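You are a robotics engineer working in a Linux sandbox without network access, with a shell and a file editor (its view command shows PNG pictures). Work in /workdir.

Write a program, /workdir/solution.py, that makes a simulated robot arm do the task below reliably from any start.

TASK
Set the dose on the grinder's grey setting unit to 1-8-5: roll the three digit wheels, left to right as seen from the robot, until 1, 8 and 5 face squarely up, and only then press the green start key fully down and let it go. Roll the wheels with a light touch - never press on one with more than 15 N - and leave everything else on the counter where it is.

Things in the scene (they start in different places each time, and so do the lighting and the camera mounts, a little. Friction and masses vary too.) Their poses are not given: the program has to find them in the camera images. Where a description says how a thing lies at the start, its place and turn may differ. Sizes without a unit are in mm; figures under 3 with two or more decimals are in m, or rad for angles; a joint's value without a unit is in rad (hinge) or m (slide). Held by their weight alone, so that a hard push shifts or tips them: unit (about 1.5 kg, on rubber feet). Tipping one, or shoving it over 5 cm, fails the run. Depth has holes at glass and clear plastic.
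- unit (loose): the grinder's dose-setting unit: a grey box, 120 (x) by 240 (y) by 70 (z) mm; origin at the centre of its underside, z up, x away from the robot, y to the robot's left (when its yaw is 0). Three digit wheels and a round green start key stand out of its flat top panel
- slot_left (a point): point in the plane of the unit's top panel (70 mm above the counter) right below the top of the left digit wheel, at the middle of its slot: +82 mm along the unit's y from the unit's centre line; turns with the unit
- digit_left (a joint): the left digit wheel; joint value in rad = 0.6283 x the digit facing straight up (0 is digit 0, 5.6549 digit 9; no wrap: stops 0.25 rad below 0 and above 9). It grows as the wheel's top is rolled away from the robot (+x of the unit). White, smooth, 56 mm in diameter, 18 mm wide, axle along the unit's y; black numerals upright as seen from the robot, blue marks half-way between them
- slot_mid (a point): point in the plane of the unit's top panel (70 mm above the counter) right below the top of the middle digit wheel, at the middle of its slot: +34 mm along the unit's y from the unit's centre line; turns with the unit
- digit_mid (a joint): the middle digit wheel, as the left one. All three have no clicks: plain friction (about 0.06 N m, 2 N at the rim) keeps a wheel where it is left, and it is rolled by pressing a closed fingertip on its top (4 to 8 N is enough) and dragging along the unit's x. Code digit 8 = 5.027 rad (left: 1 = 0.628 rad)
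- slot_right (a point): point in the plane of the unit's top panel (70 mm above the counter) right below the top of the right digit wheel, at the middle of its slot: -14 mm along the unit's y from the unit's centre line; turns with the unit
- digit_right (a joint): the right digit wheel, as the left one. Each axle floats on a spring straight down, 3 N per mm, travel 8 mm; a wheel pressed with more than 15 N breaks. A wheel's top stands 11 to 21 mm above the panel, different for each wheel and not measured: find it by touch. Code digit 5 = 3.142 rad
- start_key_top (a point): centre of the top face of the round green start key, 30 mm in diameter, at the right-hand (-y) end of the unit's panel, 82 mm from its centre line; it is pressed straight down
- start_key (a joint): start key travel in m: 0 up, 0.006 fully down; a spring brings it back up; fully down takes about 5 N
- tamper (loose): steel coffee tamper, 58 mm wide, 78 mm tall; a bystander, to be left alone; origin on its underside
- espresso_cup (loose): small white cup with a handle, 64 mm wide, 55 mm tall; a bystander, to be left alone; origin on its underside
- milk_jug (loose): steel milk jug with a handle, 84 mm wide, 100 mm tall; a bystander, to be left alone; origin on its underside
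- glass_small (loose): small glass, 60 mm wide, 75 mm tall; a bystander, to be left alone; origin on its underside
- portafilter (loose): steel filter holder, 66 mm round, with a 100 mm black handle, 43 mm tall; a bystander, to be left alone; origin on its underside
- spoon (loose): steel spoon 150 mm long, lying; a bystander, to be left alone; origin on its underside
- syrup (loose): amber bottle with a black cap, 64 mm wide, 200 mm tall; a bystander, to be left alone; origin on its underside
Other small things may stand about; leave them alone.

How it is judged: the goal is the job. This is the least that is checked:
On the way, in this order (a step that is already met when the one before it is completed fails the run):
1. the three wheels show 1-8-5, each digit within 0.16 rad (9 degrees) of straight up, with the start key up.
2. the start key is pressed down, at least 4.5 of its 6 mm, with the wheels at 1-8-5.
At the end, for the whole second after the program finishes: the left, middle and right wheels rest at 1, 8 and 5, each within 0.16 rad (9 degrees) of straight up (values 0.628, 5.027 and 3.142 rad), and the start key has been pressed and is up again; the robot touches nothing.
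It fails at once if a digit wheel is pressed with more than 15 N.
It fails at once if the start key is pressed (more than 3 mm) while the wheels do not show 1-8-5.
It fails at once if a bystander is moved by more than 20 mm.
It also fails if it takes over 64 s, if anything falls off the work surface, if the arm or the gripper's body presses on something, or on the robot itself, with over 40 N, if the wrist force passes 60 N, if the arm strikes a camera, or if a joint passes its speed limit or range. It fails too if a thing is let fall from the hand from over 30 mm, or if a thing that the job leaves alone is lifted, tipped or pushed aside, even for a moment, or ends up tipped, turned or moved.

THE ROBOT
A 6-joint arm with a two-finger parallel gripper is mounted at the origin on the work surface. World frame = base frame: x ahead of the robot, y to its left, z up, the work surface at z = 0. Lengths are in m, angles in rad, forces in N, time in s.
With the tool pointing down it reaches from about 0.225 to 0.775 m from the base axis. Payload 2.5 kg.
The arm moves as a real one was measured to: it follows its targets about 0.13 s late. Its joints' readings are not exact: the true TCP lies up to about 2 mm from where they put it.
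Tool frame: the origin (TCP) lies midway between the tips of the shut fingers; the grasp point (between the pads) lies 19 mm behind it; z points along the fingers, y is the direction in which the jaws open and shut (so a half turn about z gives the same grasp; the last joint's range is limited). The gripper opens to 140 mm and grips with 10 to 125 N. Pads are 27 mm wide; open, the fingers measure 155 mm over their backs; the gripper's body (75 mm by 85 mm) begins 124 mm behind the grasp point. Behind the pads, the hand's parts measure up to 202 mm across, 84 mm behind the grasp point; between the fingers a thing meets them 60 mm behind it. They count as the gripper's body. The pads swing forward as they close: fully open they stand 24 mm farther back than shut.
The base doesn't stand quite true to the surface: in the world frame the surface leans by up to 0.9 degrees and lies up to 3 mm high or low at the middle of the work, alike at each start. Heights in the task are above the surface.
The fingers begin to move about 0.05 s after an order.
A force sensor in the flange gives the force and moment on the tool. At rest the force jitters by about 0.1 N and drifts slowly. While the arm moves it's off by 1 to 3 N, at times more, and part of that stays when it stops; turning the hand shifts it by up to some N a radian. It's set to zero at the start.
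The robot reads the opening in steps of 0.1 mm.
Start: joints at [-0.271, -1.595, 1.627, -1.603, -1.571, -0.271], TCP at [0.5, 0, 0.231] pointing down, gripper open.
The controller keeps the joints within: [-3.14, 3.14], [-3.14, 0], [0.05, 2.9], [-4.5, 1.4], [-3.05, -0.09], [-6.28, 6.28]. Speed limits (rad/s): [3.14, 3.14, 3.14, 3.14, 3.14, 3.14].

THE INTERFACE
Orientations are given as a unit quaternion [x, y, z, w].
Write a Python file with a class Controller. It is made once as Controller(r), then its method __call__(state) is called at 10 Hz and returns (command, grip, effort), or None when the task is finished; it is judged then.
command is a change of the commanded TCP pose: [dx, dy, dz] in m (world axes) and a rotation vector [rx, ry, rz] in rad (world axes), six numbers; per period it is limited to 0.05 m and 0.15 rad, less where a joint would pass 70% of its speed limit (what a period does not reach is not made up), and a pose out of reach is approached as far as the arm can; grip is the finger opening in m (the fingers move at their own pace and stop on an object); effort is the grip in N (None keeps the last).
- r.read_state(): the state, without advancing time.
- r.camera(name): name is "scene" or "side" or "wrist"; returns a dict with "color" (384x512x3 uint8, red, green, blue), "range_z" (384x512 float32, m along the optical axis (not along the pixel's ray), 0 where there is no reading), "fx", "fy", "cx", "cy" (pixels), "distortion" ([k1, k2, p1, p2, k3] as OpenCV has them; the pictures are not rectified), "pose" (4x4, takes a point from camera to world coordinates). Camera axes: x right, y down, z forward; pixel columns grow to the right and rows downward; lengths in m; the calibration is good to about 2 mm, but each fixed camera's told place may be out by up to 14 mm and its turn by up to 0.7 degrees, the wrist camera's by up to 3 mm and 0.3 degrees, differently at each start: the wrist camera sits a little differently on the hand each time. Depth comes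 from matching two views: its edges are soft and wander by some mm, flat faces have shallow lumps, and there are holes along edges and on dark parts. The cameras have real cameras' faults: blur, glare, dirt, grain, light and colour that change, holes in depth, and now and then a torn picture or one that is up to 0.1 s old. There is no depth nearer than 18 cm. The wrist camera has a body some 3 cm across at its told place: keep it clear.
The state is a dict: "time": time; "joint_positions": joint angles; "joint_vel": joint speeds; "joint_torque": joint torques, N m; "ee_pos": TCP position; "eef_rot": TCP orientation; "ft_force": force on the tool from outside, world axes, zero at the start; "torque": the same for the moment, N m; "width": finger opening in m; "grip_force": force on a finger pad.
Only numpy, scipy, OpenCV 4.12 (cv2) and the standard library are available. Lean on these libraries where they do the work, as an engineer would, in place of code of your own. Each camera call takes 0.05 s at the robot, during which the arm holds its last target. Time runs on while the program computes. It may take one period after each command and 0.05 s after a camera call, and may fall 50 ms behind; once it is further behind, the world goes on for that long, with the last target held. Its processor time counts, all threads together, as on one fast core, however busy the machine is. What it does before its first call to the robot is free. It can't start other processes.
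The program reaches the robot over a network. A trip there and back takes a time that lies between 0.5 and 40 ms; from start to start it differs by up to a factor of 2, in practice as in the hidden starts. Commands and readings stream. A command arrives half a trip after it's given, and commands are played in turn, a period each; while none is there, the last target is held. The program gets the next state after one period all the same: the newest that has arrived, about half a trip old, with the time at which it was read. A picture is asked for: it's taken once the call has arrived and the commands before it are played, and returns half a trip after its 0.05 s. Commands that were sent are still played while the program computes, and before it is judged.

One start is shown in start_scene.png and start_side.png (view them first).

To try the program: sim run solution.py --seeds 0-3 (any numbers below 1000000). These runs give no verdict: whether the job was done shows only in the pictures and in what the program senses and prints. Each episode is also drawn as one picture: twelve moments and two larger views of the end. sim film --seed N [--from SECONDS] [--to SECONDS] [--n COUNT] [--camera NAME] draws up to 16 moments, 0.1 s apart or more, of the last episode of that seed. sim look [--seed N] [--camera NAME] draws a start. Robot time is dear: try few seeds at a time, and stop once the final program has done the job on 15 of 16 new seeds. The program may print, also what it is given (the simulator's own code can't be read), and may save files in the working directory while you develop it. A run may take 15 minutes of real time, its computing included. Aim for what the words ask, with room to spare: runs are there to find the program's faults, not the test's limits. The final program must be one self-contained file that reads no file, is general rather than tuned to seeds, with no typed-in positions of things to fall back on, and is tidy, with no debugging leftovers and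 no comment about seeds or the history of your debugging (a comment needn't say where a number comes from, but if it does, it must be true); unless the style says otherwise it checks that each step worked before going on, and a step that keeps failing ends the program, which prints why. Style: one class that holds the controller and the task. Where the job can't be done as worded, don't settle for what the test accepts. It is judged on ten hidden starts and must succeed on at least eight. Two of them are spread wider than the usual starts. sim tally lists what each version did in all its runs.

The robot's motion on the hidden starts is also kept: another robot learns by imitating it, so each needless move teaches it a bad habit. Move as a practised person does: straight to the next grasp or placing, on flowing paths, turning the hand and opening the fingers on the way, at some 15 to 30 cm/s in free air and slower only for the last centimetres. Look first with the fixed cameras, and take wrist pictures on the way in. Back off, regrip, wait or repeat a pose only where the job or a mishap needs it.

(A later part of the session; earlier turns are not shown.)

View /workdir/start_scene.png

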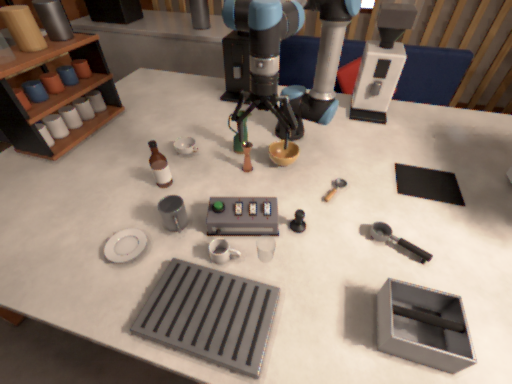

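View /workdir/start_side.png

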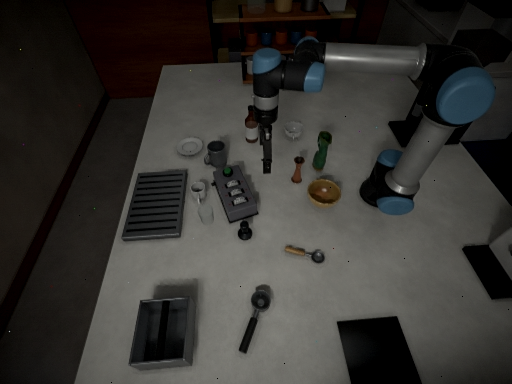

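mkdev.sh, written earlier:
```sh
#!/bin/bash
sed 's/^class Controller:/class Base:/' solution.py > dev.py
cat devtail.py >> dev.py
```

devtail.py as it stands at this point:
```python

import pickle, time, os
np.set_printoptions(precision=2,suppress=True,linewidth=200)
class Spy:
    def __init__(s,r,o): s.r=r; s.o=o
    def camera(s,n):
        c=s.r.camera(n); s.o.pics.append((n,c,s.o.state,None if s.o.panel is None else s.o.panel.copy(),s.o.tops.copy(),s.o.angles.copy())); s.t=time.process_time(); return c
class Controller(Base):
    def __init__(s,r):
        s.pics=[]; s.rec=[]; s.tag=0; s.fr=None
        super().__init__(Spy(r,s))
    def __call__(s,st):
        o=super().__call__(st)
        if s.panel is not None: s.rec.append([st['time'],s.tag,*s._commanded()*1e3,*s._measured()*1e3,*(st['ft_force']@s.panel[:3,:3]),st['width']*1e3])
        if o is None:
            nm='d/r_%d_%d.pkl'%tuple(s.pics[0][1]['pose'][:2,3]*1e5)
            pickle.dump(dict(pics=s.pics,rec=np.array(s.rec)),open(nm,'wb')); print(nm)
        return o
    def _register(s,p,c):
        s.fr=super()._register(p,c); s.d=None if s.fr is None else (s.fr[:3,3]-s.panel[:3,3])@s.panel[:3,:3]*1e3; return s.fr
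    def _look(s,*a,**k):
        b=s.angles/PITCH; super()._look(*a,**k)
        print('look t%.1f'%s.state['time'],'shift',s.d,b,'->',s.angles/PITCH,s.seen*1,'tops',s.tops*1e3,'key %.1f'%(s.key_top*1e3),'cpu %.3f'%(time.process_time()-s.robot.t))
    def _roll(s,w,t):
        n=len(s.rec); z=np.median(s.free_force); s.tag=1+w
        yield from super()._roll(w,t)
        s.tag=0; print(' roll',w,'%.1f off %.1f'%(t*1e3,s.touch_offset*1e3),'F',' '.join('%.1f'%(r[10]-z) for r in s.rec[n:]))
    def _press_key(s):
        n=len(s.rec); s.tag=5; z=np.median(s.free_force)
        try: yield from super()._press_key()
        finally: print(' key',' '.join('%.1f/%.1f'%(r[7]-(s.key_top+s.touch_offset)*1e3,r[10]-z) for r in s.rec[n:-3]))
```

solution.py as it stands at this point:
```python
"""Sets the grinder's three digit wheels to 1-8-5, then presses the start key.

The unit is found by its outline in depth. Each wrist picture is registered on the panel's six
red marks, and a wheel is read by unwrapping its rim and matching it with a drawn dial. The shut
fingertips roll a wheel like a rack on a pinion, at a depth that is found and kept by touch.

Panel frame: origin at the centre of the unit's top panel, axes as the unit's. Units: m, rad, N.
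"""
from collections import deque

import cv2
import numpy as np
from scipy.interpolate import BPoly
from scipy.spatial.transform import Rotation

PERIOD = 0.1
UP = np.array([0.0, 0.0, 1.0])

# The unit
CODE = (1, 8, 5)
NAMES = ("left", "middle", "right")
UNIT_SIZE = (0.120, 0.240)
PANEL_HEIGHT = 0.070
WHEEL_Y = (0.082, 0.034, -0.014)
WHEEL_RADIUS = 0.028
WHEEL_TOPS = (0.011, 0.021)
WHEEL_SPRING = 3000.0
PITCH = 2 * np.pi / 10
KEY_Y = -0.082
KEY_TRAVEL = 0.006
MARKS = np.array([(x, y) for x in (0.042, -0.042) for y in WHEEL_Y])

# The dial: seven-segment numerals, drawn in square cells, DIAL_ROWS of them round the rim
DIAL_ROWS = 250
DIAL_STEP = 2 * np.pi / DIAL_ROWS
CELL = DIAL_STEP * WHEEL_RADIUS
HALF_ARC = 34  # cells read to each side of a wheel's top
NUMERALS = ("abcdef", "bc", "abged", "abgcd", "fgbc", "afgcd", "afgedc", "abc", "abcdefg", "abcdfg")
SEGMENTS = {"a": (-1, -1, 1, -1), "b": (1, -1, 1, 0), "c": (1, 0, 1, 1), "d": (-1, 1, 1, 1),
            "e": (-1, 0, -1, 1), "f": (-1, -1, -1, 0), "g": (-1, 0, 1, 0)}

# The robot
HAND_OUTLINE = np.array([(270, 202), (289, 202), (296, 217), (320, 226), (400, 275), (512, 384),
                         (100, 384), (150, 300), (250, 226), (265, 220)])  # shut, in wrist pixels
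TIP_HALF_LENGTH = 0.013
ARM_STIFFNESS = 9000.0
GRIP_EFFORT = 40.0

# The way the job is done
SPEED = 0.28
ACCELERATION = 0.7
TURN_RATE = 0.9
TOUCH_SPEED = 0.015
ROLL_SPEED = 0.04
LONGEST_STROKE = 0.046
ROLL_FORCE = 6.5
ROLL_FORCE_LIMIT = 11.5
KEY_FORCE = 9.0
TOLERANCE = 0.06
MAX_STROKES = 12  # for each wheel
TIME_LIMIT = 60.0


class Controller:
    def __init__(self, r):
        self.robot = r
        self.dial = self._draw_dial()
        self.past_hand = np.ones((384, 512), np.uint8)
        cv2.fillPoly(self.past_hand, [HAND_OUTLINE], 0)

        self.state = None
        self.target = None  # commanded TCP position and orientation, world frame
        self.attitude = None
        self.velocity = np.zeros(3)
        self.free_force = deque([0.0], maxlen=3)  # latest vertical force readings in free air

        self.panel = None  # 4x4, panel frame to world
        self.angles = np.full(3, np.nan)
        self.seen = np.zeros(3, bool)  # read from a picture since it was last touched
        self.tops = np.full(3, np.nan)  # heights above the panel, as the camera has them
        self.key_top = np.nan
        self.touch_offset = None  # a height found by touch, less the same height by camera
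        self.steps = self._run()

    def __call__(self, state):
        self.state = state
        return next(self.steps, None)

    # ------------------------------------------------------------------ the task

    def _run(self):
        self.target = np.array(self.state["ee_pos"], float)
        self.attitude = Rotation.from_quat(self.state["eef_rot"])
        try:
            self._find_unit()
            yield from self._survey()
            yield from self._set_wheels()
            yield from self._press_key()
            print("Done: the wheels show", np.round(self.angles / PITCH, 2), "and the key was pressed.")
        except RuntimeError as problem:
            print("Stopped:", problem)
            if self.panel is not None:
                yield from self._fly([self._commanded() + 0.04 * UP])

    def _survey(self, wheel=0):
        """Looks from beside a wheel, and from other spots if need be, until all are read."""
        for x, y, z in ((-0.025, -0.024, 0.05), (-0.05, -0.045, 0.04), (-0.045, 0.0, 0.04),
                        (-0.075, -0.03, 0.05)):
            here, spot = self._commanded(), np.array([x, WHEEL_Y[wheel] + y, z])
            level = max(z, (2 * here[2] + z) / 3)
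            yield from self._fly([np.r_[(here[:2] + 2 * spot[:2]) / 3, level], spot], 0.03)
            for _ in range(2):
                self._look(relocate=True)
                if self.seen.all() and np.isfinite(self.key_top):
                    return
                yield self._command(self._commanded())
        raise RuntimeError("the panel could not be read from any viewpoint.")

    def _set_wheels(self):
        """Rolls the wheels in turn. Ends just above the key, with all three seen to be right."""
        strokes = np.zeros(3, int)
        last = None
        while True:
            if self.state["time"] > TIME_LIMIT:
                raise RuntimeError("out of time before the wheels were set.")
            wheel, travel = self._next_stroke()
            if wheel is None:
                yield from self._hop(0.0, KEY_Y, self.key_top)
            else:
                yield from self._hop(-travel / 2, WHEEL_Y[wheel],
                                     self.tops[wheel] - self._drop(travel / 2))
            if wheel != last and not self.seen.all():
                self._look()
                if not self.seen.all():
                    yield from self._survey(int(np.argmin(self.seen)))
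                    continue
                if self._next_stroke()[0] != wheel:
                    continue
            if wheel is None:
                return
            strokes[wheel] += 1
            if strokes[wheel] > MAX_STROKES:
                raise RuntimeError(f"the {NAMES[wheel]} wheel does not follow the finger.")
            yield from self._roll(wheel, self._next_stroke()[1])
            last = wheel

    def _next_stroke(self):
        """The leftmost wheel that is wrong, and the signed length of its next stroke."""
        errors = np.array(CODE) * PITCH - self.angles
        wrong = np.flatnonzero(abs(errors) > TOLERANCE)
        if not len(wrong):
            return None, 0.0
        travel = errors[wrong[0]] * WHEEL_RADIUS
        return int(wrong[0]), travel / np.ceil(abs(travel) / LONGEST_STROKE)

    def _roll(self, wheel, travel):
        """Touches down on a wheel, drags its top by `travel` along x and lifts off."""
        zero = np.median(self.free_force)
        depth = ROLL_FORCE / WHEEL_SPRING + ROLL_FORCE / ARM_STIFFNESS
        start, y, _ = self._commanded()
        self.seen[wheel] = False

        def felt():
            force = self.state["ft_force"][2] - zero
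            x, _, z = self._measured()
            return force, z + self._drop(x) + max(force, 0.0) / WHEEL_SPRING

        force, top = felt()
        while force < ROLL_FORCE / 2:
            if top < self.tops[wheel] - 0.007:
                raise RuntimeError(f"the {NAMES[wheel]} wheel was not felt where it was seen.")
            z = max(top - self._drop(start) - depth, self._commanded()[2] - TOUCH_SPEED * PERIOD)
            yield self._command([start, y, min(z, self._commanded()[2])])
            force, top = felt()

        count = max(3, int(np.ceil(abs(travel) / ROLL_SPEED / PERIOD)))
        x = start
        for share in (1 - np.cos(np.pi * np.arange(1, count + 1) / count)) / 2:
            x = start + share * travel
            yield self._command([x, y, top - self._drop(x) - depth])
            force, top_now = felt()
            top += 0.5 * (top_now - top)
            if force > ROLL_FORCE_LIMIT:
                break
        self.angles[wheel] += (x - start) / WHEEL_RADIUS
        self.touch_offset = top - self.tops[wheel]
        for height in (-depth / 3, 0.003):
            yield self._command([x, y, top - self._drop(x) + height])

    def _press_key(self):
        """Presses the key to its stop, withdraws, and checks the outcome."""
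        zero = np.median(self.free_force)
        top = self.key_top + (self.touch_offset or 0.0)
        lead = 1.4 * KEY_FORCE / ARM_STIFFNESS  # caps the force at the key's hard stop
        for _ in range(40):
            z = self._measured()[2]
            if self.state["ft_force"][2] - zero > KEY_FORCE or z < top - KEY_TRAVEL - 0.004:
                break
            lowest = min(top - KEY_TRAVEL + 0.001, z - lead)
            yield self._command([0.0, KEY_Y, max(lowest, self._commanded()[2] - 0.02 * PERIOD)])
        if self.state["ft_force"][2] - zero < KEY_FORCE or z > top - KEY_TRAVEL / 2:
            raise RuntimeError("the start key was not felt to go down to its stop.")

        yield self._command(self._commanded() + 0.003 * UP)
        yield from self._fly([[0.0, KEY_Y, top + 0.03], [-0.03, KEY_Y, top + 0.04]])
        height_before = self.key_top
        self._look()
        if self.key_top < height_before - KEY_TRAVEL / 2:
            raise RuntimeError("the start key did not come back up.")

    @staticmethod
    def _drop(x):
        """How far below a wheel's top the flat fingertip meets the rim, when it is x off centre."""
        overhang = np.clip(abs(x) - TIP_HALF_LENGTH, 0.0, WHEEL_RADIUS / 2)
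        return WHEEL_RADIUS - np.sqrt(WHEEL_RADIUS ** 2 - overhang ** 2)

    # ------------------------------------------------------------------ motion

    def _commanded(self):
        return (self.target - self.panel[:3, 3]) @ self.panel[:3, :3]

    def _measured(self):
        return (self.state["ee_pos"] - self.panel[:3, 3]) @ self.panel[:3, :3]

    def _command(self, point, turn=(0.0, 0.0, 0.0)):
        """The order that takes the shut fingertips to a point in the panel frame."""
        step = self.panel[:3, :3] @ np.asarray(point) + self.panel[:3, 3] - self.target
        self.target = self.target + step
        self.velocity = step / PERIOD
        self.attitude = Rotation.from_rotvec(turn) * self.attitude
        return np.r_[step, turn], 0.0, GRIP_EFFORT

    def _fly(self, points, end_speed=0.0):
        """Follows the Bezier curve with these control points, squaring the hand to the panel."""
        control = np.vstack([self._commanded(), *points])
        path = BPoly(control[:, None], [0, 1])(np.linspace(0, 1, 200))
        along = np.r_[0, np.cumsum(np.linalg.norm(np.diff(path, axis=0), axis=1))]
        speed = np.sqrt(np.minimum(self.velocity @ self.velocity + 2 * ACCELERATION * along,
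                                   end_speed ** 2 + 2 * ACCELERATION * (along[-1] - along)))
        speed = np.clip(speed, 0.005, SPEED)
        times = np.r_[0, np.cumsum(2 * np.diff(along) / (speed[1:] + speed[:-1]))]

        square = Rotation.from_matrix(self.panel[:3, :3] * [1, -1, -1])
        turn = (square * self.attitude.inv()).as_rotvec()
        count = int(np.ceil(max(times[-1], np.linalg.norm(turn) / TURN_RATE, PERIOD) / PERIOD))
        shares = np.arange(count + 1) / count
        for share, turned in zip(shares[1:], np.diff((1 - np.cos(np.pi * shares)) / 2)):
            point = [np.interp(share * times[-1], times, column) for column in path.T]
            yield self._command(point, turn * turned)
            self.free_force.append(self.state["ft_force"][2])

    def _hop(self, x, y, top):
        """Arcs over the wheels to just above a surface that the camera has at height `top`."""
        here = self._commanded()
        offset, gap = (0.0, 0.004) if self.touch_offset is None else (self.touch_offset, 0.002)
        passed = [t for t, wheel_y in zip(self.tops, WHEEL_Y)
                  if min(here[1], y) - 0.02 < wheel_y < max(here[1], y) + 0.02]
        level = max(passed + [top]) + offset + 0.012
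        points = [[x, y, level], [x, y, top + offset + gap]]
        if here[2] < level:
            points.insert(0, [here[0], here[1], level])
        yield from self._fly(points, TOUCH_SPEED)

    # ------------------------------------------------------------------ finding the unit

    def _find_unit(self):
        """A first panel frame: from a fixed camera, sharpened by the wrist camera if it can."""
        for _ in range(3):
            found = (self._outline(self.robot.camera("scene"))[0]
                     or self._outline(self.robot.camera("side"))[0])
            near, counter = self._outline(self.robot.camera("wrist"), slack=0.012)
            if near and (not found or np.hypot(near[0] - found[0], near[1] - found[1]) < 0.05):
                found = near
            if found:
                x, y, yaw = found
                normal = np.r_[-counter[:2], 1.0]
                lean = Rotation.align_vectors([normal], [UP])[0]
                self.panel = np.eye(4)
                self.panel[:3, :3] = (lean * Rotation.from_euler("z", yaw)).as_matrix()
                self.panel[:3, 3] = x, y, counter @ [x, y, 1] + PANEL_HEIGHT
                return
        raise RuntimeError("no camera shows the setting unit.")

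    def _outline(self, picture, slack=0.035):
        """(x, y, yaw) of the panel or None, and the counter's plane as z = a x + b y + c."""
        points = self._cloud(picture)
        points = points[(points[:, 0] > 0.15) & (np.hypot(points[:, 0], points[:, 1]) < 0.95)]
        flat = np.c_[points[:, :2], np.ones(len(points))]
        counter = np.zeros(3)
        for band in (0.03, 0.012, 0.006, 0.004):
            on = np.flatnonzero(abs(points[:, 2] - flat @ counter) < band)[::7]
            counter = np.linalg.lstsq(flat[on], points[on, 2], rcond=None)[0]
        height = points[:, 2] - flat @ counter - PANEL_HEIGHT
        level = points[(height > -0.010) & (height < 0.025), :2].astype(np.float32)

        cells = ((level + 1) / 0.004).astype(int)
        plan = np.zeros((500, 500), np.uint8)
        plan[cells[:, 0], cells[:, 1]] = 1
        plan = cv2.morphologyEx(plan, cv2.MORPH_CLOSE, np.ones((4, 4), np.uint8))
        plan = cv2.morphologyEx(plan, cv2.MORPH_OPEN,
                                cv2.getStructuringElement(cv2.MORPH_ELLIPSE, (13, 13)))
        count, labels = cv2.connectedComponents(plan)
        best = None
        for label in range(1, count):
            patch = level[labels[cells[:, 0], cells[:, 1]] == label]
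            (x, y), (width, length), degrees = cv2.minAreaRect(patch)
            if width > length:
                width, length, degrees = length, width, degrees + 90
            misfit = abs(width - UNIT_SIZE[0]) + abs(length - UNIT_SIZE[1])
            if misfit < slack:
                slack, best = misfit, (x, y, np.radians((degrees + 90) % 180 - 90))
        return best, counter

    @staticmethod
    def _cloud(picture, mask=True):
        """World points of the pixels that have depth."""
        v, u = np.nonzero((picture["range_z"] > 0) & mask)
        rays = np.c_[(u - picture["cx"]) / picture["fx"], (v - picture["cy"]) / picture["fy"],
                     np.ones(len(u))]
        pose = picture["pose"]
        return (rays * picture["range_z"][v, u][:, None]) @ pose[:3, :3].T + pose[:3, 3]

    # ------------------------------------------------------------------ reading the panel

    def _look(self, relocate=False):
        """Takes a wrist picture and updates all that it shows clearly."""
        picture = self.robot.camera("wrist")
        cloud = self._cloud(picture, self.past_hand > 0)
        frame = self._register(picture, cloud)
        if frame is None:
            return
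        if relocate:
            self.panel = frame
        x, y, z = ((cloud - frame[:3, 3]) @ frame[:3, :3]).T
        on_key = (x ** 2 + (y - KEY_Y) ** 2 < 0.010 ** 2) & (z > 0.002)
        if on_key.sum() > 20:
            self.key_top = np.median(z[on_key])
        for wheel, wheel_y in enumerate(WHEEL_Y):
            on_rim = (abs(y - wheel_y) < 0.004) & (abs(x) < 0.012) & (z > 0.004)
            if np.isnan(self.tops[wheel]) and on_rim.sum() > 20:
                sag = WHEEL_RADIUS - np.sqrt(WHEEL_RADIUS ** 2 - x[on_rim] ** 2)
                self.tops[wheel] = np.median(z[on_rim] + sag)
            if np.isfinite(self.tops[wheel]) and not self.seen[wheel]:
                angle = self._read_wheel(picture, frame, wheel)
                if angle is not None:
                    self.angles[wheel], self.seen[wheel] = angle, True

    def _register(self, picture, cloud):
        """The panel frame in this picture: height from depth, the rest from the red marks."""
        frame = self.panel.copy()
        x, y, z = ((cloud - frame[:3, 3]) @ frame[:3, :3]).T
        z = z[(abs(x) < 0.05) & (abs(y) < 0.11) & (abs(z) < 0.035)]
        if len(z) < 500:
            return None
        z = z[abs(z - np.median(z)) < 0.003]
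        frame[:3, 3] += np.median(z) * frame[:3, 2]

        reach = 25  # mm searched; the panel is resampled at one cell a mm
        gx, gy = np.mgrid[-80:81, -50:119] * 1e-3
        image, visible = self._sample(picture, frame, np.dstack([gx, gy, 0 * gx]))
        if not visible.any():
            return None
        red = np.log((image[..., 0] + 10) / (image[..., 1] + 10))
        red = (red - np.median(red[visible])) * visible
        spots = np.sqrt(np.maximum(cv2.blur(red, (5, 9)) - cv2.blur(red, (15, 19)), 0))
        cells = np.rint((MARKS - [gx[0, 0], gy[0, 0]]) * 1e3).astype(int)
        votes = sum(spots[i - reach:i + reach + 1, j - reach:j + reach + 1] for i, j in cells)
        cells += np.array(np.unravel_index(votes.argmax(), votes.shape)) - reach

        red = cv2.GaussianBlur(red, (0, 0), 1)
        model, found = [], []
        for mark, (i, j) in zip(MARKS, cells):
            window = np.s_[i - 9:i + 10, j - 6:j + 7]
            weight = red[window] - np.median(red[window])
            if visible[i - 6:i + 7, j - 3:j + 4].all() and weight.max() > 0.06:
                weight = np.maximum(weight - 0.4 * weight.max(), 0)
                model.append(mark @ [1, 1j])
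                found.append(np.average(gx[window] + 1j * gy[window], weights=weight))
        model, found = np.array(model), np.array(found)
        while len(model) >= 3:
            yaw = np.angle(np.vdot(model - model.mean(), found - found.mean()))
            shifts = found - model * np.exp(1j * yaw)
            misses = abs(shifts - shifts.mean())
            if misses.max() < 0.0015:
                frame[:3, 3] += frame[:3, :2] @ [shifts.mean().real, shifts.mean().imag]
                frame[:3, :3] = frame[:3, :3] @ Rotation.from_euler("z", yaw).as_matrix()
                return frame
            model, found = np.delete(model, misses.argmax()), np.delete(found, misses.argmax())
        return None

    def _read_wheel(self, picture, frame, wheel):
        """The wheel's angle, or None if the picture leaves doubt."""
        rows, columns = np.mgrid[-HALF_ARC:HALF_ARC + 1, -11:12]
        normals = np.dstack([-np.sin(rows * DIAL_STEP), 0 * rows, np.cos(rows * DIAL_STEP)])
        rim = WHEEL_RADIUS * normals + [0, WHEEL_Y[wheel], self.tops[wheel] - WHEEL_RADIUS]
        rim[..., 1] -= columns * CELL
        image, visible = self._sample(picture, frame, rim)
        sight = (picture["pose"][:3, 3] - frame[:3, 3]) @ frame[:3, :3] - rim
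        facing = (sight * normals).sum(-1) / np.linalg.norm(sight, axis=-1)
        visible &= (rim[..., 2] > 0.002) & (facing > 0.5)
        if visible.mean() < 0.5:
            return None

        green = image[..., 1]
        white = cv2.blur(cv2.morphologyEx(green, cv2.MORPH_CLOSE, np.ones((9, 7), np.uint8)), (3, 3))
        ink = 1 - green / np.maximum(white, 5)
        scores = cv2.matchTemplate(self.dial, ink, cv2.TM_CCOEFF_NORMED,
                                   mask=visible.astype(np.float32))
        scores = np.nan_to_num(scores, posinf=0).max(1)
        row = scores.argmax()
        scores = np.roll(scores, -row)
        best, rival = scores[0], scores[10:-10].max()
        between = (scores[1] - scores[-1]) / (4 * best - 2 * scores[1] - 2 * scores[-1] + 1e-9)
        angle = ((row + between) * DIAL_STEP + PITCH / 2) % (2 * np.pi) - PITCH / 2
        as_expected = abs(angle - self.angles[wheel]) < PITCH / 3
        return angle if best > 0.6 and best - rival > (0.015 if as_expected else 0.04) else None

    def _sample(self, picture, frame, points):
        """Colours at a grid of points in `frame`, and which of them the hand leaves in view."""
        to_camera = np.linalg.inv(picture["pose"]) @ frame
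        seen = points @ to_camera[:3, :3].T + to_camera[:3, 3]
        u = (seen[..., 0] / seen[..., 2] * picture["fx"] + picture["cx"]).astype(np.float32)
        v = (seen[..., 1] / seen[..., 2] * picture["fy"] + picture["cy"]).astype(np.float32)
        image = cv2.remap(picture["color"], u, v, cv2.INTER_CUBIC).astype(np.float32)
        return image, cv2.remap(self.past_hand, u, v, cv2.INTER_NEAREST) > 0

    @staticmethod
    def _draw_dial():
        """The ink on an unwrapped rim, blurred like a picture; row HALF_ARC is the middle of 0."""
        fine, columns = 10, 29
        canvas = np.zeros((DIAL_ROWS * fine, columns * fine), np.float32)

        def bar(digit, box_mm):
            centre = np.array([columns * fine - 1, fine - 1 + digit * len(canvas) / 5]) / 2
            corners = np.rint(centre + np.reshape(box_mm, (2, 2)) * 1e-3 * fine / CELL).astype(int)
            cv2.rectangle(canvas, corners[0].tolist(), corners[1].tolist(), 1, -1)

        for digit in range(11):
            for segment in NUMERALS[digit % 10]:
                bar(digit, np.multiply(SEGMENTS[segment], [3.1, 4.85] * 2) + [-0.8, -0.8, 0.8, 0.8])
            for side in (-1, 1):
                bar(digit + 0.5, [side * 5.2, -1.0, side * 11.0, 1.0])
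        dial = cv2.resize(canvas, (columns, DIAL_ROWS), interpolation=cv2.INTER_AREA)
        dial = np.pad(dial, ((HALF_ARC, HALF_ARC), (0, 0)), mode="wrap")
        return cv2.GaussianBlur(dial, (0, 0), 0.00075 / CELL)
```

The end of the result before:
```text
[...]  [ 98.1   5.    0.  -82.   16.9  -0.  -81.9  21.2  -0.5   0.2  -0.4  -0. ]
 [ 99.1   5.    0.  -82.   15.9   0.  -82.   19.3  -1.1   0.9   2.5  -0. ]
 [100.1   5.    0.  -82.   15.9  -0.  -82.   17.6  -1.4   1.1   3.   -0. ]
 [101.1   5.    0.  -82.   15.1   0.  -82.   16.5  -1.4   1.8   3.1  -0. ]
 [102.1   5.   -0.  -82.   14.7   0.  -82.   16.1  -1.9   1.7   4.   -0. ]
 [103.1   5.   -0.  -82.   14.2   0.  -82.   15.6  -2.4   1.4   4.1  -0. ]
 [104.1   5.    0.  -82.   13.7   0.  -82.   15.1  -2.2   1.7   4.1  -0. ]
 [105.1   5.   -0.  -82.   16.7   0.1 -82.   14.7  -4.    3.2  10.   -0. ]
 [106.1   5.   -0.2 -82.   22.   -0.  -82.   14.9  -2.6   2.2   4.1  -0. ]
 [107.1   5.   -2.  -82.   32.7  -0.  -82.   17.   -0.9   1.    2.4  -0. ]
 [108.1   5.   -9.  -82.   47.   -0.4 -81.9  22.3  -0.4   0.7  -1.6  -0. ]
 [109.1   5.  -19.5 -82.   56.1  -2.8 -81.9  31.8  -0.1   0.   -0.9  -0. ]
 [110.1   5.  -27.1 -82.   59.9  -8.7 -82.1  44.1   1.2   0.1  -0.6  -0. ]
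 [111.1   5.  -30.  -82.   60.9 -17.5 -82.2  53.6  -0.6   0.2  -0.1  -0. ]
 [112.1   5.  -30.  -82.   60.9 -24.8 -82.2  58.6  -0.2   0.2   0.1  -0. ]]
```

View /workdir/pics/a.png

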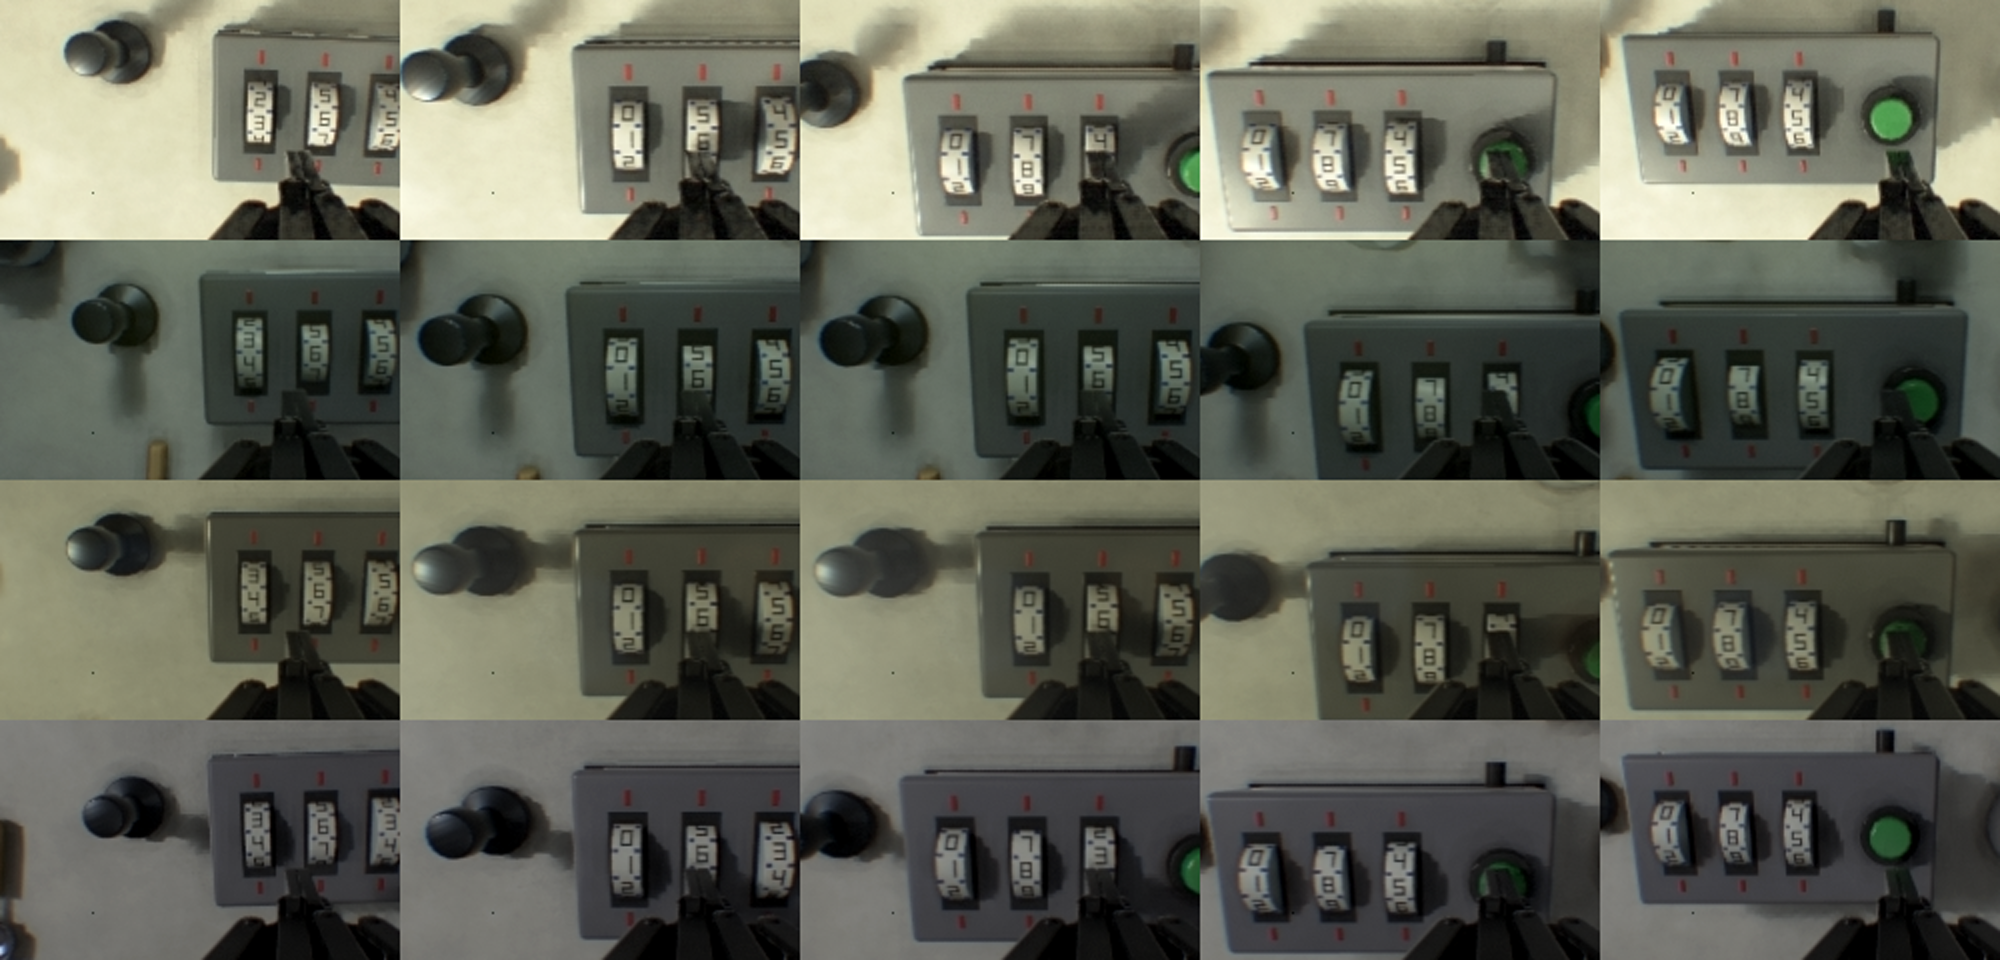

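```bash
cd /workdir; python3 - <<'E'
s=open('solution.py').read()
def rep(a,b):
    global s
    assert s.count(a)==1,a
    s=s.replace(a,b)
rep('''GRIP_EFFORT = 40.0
''','''LOST_PULLING, LOST_PUSHING = 0.0009, 0.0001  # of a stroke, taken up by the arm's give
GRIP_EFFORT = 40.0
''')
rep("LONGEST_STROKE = 0.046\nROLL_FORCE = 6.5\n","LONGEST_STROKE = 0.044\nROLL_FORCE = 6.5\nFIRM_ROLL_FORCE = 8.0  # once a wheel has slipped\n")
rep("KEY_FORCE = 9.0\n","KEY_FORCE = 8.0\nKEY_FORCE_LIMIT = 14.0\n")
rep('''        self.steps = self._run()
''','''        self.roll_force = ROLL_FORCE
        self.steps = self._run()
''')
rep('''            for _ in range(2):
                self._look(relocate=True)
                if self.seen.all() and np.isfinite(self.key_top):
                    return
                yield self._command(self._commanded())
''','''            for settled in (False, True, True):
                frame = self._look()
                # A stale picture from the moving arm gives itself away by the panel's height.
                if frame is not None and (settled or abs(frame[2, 3] - self.panel[2, 3]) < 0.002):
                    self.panel = frame
                    if self.seen.all() and np.isfinite(self.key_top):
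                        return
                yield self._command(self._commanded())
''')
rep('''        depth = ROLL_FORCE / WHEEL_SPRING + ROLL_FORCE / ARM_STIFFNESS
''','''        depth = self.roll_force * (1 / WHEEL_SPRING + 1 / ARM_STIFFNESS)
        reach = travel + (LOST_PUSHING if travel > 0 else -LOST_PULLING)
''')
rep('''        def felt():
''','''        def felt():
            """The force on the wheel, and the height its top would have without it."""
''')
rep("force < ROLL_FORCE / 2","force < self.roll_force / 2")
rep("self.tops[wheel] - 0.007","self.tops[wheel] - 0.009")
rep("        x = start\n","")
rep("x = start + share * travel","x = start + share * reach")
rep("(x - start) / WHEEL_RADIUS","share * travel / WHEEL_RADIUS")
a=s.index("        lead = 1.4"); b=s.index("    @staticmethod\n    def _drop")
s=s[:a]+'''        bottom = top - KEY_TRAVEL
        lead = KEY_FORCE_LIMIT / ARM_STIFFNESS  # caps the force at the key's hard stop
        for _ in range(30):
            z, force = self._measured()[2], self.state["ft_force"][2] - zero
            stopped = force > (KEY_FORCE if z < bottom + 0.001 else KEY_FORCE_LIMIT)
            if stopped or z < bottom - 0.004:
                break
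            lowest = min(bottom - 0.0005, z - lead)
            yield self._command([0.0, KEY_Y, max(lowest, self._commanded()[2] - 0.02 * PERIOD)])
        if force < KEY_FORCE or z > bottom + 0.002:
            raise RuntimeError("the start key was not felt to go down to its stop.")

        yield self._command(self._commanded() + 0.003 * UP)
        yield from self._fly([[0.0, KEY_Y, top + 0.02], [-0.025, KEY_Y, top + 0.03]])
        height_before = self.key_top
        self._look()
        if self.key_top < height_before - KEY_TRAVEL / 2:
            raise RuntimeError("the start key did not come back up.")
        if self._next_stroke()[0] is not None:
            raise RuntimeError("a wheel is off its digit after the key was pressed.")

'''+s[b:]
rep('''    def _look(self, relocate=False):
        """Takes a wrist picture and updates all that it shows clearly."""''','''    def _look(self):
        """Takes a wrist picture, updates all that it shows clearly and returns its panel frame."""''')
rep('''            return
        if relocate:
            self.panel = frame
''','''            return None
''')
rep('''            if np.isfinite(self.tops[wheel]) and not self.seen[wheel]:
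                angle = self._read_wheel(picture, frame, wheel)
                if angle is not None:
                    self.angles[wheel], self.seen[wheel] = angle, True
''','''            angle = None if np.isnan(self.tops[wheel]) else self._read_wheel(picture, frame, wheel)
            if angle is None:
                continue
            surprise = abs(angle - self.angles[wheel]) > 1.5 * TOLERANCE
            if surprise and not self.seen[wheel]:
                self.roll_force = FIRM_ROLL_FORCE
            if surprise or not self.seen[wheel]:
                self.angles[wheel], self.seen[wheel] = angle, True
        return frame
''')
rep("reach = 25  #","reach = 35  #")
rep("np.mgrid[-80:81, -50:119]","np.mgrid[-90:91, -60:129]")
rep("WHEEL_TOPS = (0.011, 0.021)\n","")
rep("[-0.8, -0.8, 0.8, 0.8]","[-0.6, -0.6, 0.6, 0.6]")
open('solution.py','w').write(s)
s=open('devtail.py').read()
rep("super()._look(*a,**k)","f=super()._look(*a,**k)")
rep("(time.process_time()-s.robot.t))\n","(time.process_time()-s.robot.t))\n        return f\n")
open('devtail.py','w').write(s)
E
./mkdev.sh; sim run dev.py --seeds 4-11 | grep -v drawn
```

```text
seed 4: ran (12.26 s)
  peaks (forces smoothed over 0.04 s; joint_speed as a share of its limit): {'wrist_N': 12.37, 'joint_speed': 0.34}
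  printed:
    look t1.0 shift [-0.98 -3.49  0.28] [nan nan nan] -> [4.49 5.7  3.92] [1 1 1] tops [20.04 15.55 17.27] key 21.9 cpu 0.028
     roll 0 -30.7 off 1.0 F -0.1 0.1 0.5 0.5 1.2 2.6 4.6 6.0 6.3 7.3 6.4 7.2 6.7 6.1 6.2 5.3
     roll 0 -30.7 off 0.6 F -0.5 -2.0 -0.1 -0.2 0.9 3.5 5.8 5.9 6.0 6.4 5.7 6.2 7.0 7.1 5.5
    look t5.5 shift [-0.04 -0.1   0.09] [1.   5.7  3.92] -> [0.99 5.7  3.92] [1 1 1] tops [20.04 15.55 17.27] key 22.0 cpu 0.036
     roll 1 40.4 off 0.7 F 0.0 0.6 0.6 1.1 3.5 5.5 6.6 7.1 7.1 6.6 7.3 7.0 6.5 7.2 6.8 6.1 5.3
    look t7.9 shift [-0.05  0.05  0.14] [0.99 8.   3.92] -> [0.99 8.01 3.92] [1 1 1] tops [20.04 15.55 17.27] key 21.9 cpu 0.024
     roll 2 19.1 off 1.0 F 0.0 -0.6 -0.3 0.2 3.6 6.0 6.3 7.0 6.3 6.9 6.8
    look t9.7 shift [-0.54 -0.03  0.22] [0.99 8.01 5.  ] -> [0.99 8.01 4.98] [1 1 1] tops [20.04 15.55 17.27] key 21.9 cpu 0.028
    look t10.9 shift [-0.32 -0.08  0.2 ] [0.99 8.01 4.98] -> [0.99 8.01 4.98] [1 1 1] tops [20.04 15.55 17.27] key 21.9 cpu 0.028
     key 5.6/-0.1 2.2/-0.9 0.3/0.4 -1.5/1.9 -3.5/2.3 -5.2/4.0 -5.8/10.9 -5.6/3.4 -3.3/1.6
    Done: the wheels show [0.99 8.01 4.98] and the key was pressed.
    d/r_118494_20714.pkl
seed 5: ran (13.56 s)
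  peaks (forces smoothed over 0.04 s; joint_speed as a share of its limit): {'wrist_N': 15.33, 'joint_speed': 0.2}
  printed:
    look t0.9 shift [-2.27  0.09 -0.01] [nan nan nan] -> [3.51 5.35 3.57] [1 1 1] tops [13.67 18.18 13.47] key 21.8 cpu 0.033
     roll 0 -22.1 off -0.9 F -0.0 0.4 0.5 1.2 0.2 0.8 0.6 3.4 5.6 6.6 7.0 6.5 6.9 6.1 5.8
     roll 0 -22.1 off -1.1 F -0.0 -1.0 -1.0 -1.1 1.4 4.0 6.2 6.9 6.2 6.8 7.0 6.9 5.4
    look t5.2 shift [-0.17 -0.2  -0.13] [1.   5.35 3.57] -> [1.02 5.35 3.57] [1 1 1] tops [13.67 18.18 13.47] key 21.9 cpu 0.028
     roll 1 23.3 off -1.0 F 1.0 -0.6 -0.0 -0.0 2.5 6.5 7.6 7.6 6.6 6.2 6.8 6.7 6.3
     roll 1 23.3 off -1.0 F -0.9 -1.0 -0.6 -0.3 2.2 5.2 6.8 7.0 6.8 7.0 7.3 7.2 6.1
    look t8.8 shift [-0.26 -0.18 -0.3 ] [1.02 8.   3.57] -> [1.02 7.99 3.57] [1 1 1] tops [13.67 18.18 13.47] key 22.0 cpu 0.024
     roll 2 25.1 off -1.2 F -0.0 -0.1 0.0 0.5 2.9 5.5 6.8 7.0 7.4 7.1 7.0 6.3 6.6 5.4
    look t10.9 shift [-0.13 -0.33 -0.41] [1.02 7.99 5.  ] -> [1.02 7.99 4.99] [1 1 1] tops [13.67 18.18 13.47] key 22.0 cpu 0.032
    look t12.2 shift [-0.03 -0.49 -0.37] [1.02 7.99 4.99] -> [1.02 7.99 4.99] [1 1 1] tops [13.67 18.18 13.47] key 22.1 cpu 0.027
     key 5.4/-0.0 2.0/0.1 0.1/0.3 -1.8/2.3 -3.7/3.5 -5.4/4.6 -6.2/4.9 -6.5/13.0 -6.4/8.4 -4.3/2.8
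    Done: the wheels show [1.02 7.99 4.99] and the key was pressed.
    d/r_117984_17835.pkl
seed 6: ran (11.16 s)
  peaks (forces smoothed over 0.04 s; joint_speed as a share of its limit): {'wrist_N': 13.72, 'joint_speed': 0.22}
  printed:
    look t1.3 shift [-1.37 -0.87 -0.24] [nan nan nan] -> [3.32 6.36 4.79] [1 1 1] tops [15.84 20.18 13.04] key 21.6 cpu 0.035
     roll 0 -40.9 off -4.1 F -0.7 -1.0 0.0 0.3 -0.2 0.0 0.2 0.2 0.9 3.2 4.9 5.5 5.5 6.0 6.5 7.1 6.8 5.4 6.0 6.5 5.9 6.2 6.5
    look t4.7 shift [-0.09 -0.28 -0.08] [1.   6.36 4.79] -> [0.97 6.36 4.79] [1 1 1] tops [15.84 20.18 13.04] key 21.7 cpu 0.024
     roll 1 28.9 off -4.1 F 0.1 -0.6 -0.3 -0.4 2.2 4.9 6.4 6.7 7.6 7.1 6.4 6.8 6.5 6.0 5.8
    look t6.8 shift [-0.54 -0.34  0.03] [0.97 8.   4.79] -> [0.97 8.01 4.79] [1 1 1] tops [15.84 20.18 13.04] key 21.7 cpu 0.024
     roll 2 3.7 off -3.5 F 0.5 -0.1 0.3 0.2 3.1 6.4 6.6 6.0 7.0 5.6
    look t8.5 shift [-0.56 -0.36  0.18] [0.97 8.01 5.  ] -> [0.97 8.01 5.  ] [1 1 1] tops [15.84 20.18 13.04] key 21.7 cpu 0.024
    look t9.8 shift [-0.17 -0.33  0.19] [0.97 8.01 5.  ] -> [0.97 8.01 5.  ] [1 1 1] tops [15.84 20.18 13.04] key 21.7 cpu 0.028
     key 5.6/0.0 2.1/-0.5 0.3/0.7 -1.6/1.9 -3.5/3.3 -5.2/4.4 -6.0/4.4 -6.2/10.9 -6.0/6.5 -4.0/2.3
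    Done: the wheels show [0.97 8.01 5.  ] and the key was pressed.
    d/r_117314_18647.pkl
seed 7: ran (12.56 s)
  peaks (forces smoothed over 0.04 s; joint_speed as a share of its limit): {'wrist_N': 15.67, 'joint_speed': 0.28}
  printed:
    look t1.5 shift [-0.26 -0.66  0.16] [nan nan nan] -> [2.45 4.84 5.94] [1 1 1] tops [12.74 13.91 10.27] key 21.5 cpu 0.028
     roll 0 -25.5 off -2.8 F -0.0 -0.6 0.2 0.6 1.1 0.9 1.3 0.9 2.8 4.7 6.1 5.8 6.0 6.4 6.2 5.8 5.9 5.2
    look t4.4 shift [-0.18 -0.17 -0.16] [1.   4.84 5.94] -> [1.   4.84 5.94] [1 1 1] tops [12.74 13.91 10.27] key 21.6 cpu 0.020
     roll 1 27.8 off -2.6 F -0.0 -0.7 -0.2 0.6 3.5 5.4 6.6 6.2 5.9 6.0 6.6 7.4 5.0
     roll 1 27.8 off -2.6 F -0.3 -0.9 0.1 -0.1 2.6 5.9 6.3 6.5 6.2 6.0 6.6 6.8 7.3 6.2
    look t8.0 shift [-0.47 -0.22 -0.16] [1.   8.   5.94] -> [1.   7.97 5.94] [1 1 1] tops [12.74 13.91 10.27] key 21.7 cpu 0.024
     roll 2 -16.5 off -3.0 F -0.0 -1.1 -0.7 -1.0 1.6 4.6 6.0 6.2 5.6 5.9 5.5 4.7
    look t9.9 shift [-0.49 -0.2  -0.13] [1.   7.97 5.  ] -> [1.   7.97 5.01] [1 1 1] tops [12.74 13.91 10.27] key 21.7 cpu 0.028
    look t11.2 shift [-0.39 -0.26 -0.11] [1.   7.97 5.01] -> [1.   7.97 5.01] [1 1 1] tops [12.74 13.91 10.27] key 21.7 cpu 0.028
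     key 5.6/-0.0 2.2/-0.1 0.3/-0.4 -1.6/1.5 -3.5/3.0 -5.2/4.2 -6.0/7.6 -6.1/13.2 -6.0/8.0 -4.0/2.8
    Done: the wheels show [1.   7.97 5.01] and the key was pressed.
    d/r_116208_17480.pkl
seed 8: ran (13.16 s)
  peaks (forces smoothed over 0.04 s; joint_speed as a share of its limit): {'wrist_N': 12.28, 'joint_speed': 0.16}
  printed:
    look t1.6 shift [-2.49  0.87  1.23] [nan nan nan] -> [2.71 5.13 3.07] [1 1 1] tops [14.16 15.47 17.78] key 21.5 cpu 0.036
     roll 0 -30.0 off -1.5 F -0.0 -0.3 0.4 0.6 0.7 0.5 0.9 2.9 4.8 6.1 6.4 6.0 5.5 6.1 5.9 6.5 6.1 5.1
    look t4.5 shift [-0.3   0.02 -0.07] [1.   5.13 3.07] -> [0.99 5.13 3.07] [1 1 1] tops [14.16 15.47 17.78] key 21.6 cpu 0.025
     roll 1 25.2 off -2.3 F 0.2 0.2 0.6 -0.0 1.1 3.8 5.9 6.5 6.4 6.8 6.4 6.5 6.3 6.4
     roll 1 25.2 off -2.4 F -0.6 -0.8 -0.7 -0.6 1.8 4.3 5.9 6.7 6.8 6.5 6.0 6.5 7.6 6.4
    look t8.3 shift [-0.2   0.16 -0.14] [0.99 8.   3.07] -> [0.99 7.97 3.07] [1 1 1] tops [14.16 15.47 17.78] key 21.5 cpu 0.024
     roll 2 34.0 off -2.4 F -0.0 -0.8 -0.1 -0.2 2.5 5.4 6.3 6.6 6.8 6.4 7.4 6.1 6.3 7.3 6.9 5.7
    look t10.6 shift [-0.21  0.31 -0.34] [0.99 7.97 5.  ] -> [0.99 7.97 5.02] [1 1 1] tops [14.16 15.47 17.78] key 21.5 cpu 0.028
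    look t11.8 shift [ 0.16 -0.03 -0.4 ] [0.99 7.97 5.02] -> [0.99 7.97 5.02] [1 1 1] tops [14.16 15.47 17.78] key 21.7 cpu 0.030
     key 5.4/0.0 2.0/0.2 0.1/1.7 -1.7/2.4 -3.7/3.8 -5.4/4.2 -5.9/11.3 -5.7/4.5 -3.4/2.5
    Done: the wheels show [0.99 7.97 5.02] and the key was pressed.
    d/r_120789_18938.pkl
seed 9: ran (11.46 s)
  peaks (forces smoothed over 0.04 s; joint_speed as a share of its limit): {'wrist_N': 10.82, 'joint_speed': 0.14}
  printed:
    look t1.1 shift [-2.1  -0.41 -0.56] [nan nan nan] -> [3.46 6.15 3.54] [1 1 1] tops [11.27 11.58 20.18] key 21.8 cpu 0.032
     roll 0 -43.3 off -3.4 F -0.8 -0.5 0.2 -0.0 0.2 0.6 0.0 0.4 0.5 2.8 5.6 5.9 4.9 5.7 6.2 7.4 8.1 6.4 6.0 6.8 7.1 7.3 6.7
    look t4.5 shift [-0.41 -0.11 -0.22] [1.   6.15 3.54] -> [0.96 6.15 3.54] [1 1 1] tops [11.27 11.58 20.18] key 21.6 cpu 0.032
     roll 1 32.5 off -3.6 F 0.5 -0.5 -0.3 0.3 3.2 5.8 6.4 5.7 6.7 6.8 6.4 6.3 6.6 6.4 6.0 5.5
    look t6.8 shift [-0.56 -0.19 -0.36] [0.96 8.   3.54] -> [0.96 8.   3.54] [1 1 1] tops [11.27 11.58 20.18] key 21.6 cpu 0.028
     roll 2 25.7 off -3.4 F 0.9 0.2 0.6 0.2 2.7 5.5 6.8 7.1 7.2 6.6 5.3 7.5 7.2 6.0
    look t8.9 shift [-0.5  -0.37 -0.51] [0.96 8.   5.  ] -> [0.96 8.   5.  ] [1 1 1] tops [11.27 11.58 20.18] key 21.6 cpu 0.036
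    look t10.1 shift [-0.33 -0.53 -0.38] [0.96 8.   5.  ] -> [0.96 8.   5.  ] [1 1 1] tops [11.27 11.58 20.18] key 21.6 cpu 0.032
     key 5.6/-0.1 2.1/-0.3 0.3/1.5 -1.6/3.9 -3.5/3.8 -5.2/4.8 -5.8/10.7 -5.6/5.0 -3.3/3.5
    Done: the wheels show [0.96 8.   5.  ] and the key was pressed.
    d/r_117248_19681.pkl
seed 10: ran (12.56 s)
  peaks (forces smoothed over 0.04 s; joint_speed as a share of its limit): {'wrist_N': 14.78, 'joint_speed': 0.18}
  printed:
    look t1.0 shift [-2.7  -1.72  0.57] [nan nan nan] -> [4.32 5.72 3.86] [1 1 1] tops [12.14 11.8  12.62] key 21.8 cpu 0.032
     roll 0 -29.2 off 0.7 F -0.9 -0.7 0.7 0.5 0.6 2.5 4.8 6.0 6.0 6.3 6.7 5.8 5.0 6.4 6.1 5.1
     roll 0 -29.2 off 0.9 F -0.0 0.3 1.5 1.0 2.5 4.6 6.4 6.4 5.8 6.1 6.5 6.2 5.9 6.7 5.3
    look t5.5 shift [-0.22 -0.1   0.2 ] [1.   5.72 3.86] -> [1.   5.72 3.86] [1 1 1] tops [12.14 11.8  12.62] key 21.9 cpu 0.028
     roll 1 40.1 off 1.1 F 0.0 0.8 0.9 0.4 2.2 4.6 6.3 6.9 8.1 8.4 8.4 7.8 7.7 7.4 6.9 6.5 6.6 6.6
    look t8.0 shift [-0.52  0.15  0.28] [1.   8.   3.86] -> [1.   8.03 3.86] [1 1 1] tops [12.14 11.8  12.62] key 21.9 cpu 0.020
     roll 2 20.1 off 1.4 F -0.4 -0.1 0.4 0.9 3.4 5.7 7.4 6.3 6.0 6.6 6.8 6.4
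    look t9.9 shift [-0.66  0.27  0.42] [1.   8.03 5.  ] -> [1.   8.03 5.  ] [1 1 1] tops [12.14 11.8  12.62] key 21.9 cpu 0.024
    look t11.2 shift [-0.56  0.19  0.3 ] [1.   8.03 5.  ] -> [1.   8.03 5.  ] [1 1 1] tops [12.14 11.8  12.62] key 21.8 cpu 0.027
     key 5.7/0.0 2.2/-0.5 0.4/-0.6 -1.5/1.7 -3.4/2.7 -5.1/3.5 -5.9/4.1 -6.1/11.7 -6.0/6.8 -3.9/3.6
    Done: the wheels show [1.   8.03 5.  ] and the key was pressed.
    d/r_117274_19765.pkl
seed 11: ran (10.07 s)
  peaks (forces smoothed over 0.04 s; joint_speed as a share of its limit): {'wrist_N': 14.36, 'joint_speed': 0.21}
  printed:
    look t1.0 shift [-3.41 -1.28  1.18] [nan nan nan] -> [2.58 6.37 4.66] [1 1 1] tops [11.96 17.32 12.66] key 22.1 cpu 0.032
     roll 0 -27.8 off 0.7 F -0.0 0.7 1.2 0.7 0.5 1.6 4.9 6.5 6.3 6.8 6.6 6.4 6.3 6.5 5.8
    look t3.6 shift [0.   0.1  0.05] [1.   6.37 4.66] -> [1.01 6.37 4.66] [1 1 1] tops [11.96 17.32 12.66] key 21.9 cpu 0.028
     roll 1 28.6 off -0.2 F -0.0 -0.7 -0.6 -0.9 0.2 3.8 5.9 6.5 7.5 7.5 7.0 7.2 7.3 7.2 6.5
    look t5.7 shift [-0.47  0.55 -0.29] [1.01 8.   4.66] -> [1.01 7.99 4.66] [1 1 1] tops [11.96 17.32 12.66] key 22.0 cpu 0.026
     roll 2 6.0 off -0.1 F -0.7 0.0 0.3 0.3 2.7 5.5 7.0 6.7 7.3 6.4
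    look t7.4 shift [-0.46  0.72 -0.63] [1.01 7.99 5.  ] -> [1.01 7.99 5.  ] [1 1 1] tops [11.96 17.32 12.66] key 22.0 cpu 0.028
    look t8.7 shift [-0.3   0.34 -0.72] [1.01 7.99 5.  ] -> [1.01 7.99 5.  ] [1 1 1] tops [11.96 17.32 12.66] key 21.9 cpu 0.024
     key 5.6/-1.5 2.1/-0.2 0.4/-0.5 -1.5/2.1 -3.5/2.8 -5.2/3.2 -6.0/4.3 -6.4/11.3 -6.3/6.8 -4.1/2.8
    Done: the wheels show [1.01 7.99 5.  ] and the key was pressed.
    d/r_116300_20404.pkl
8 run
```

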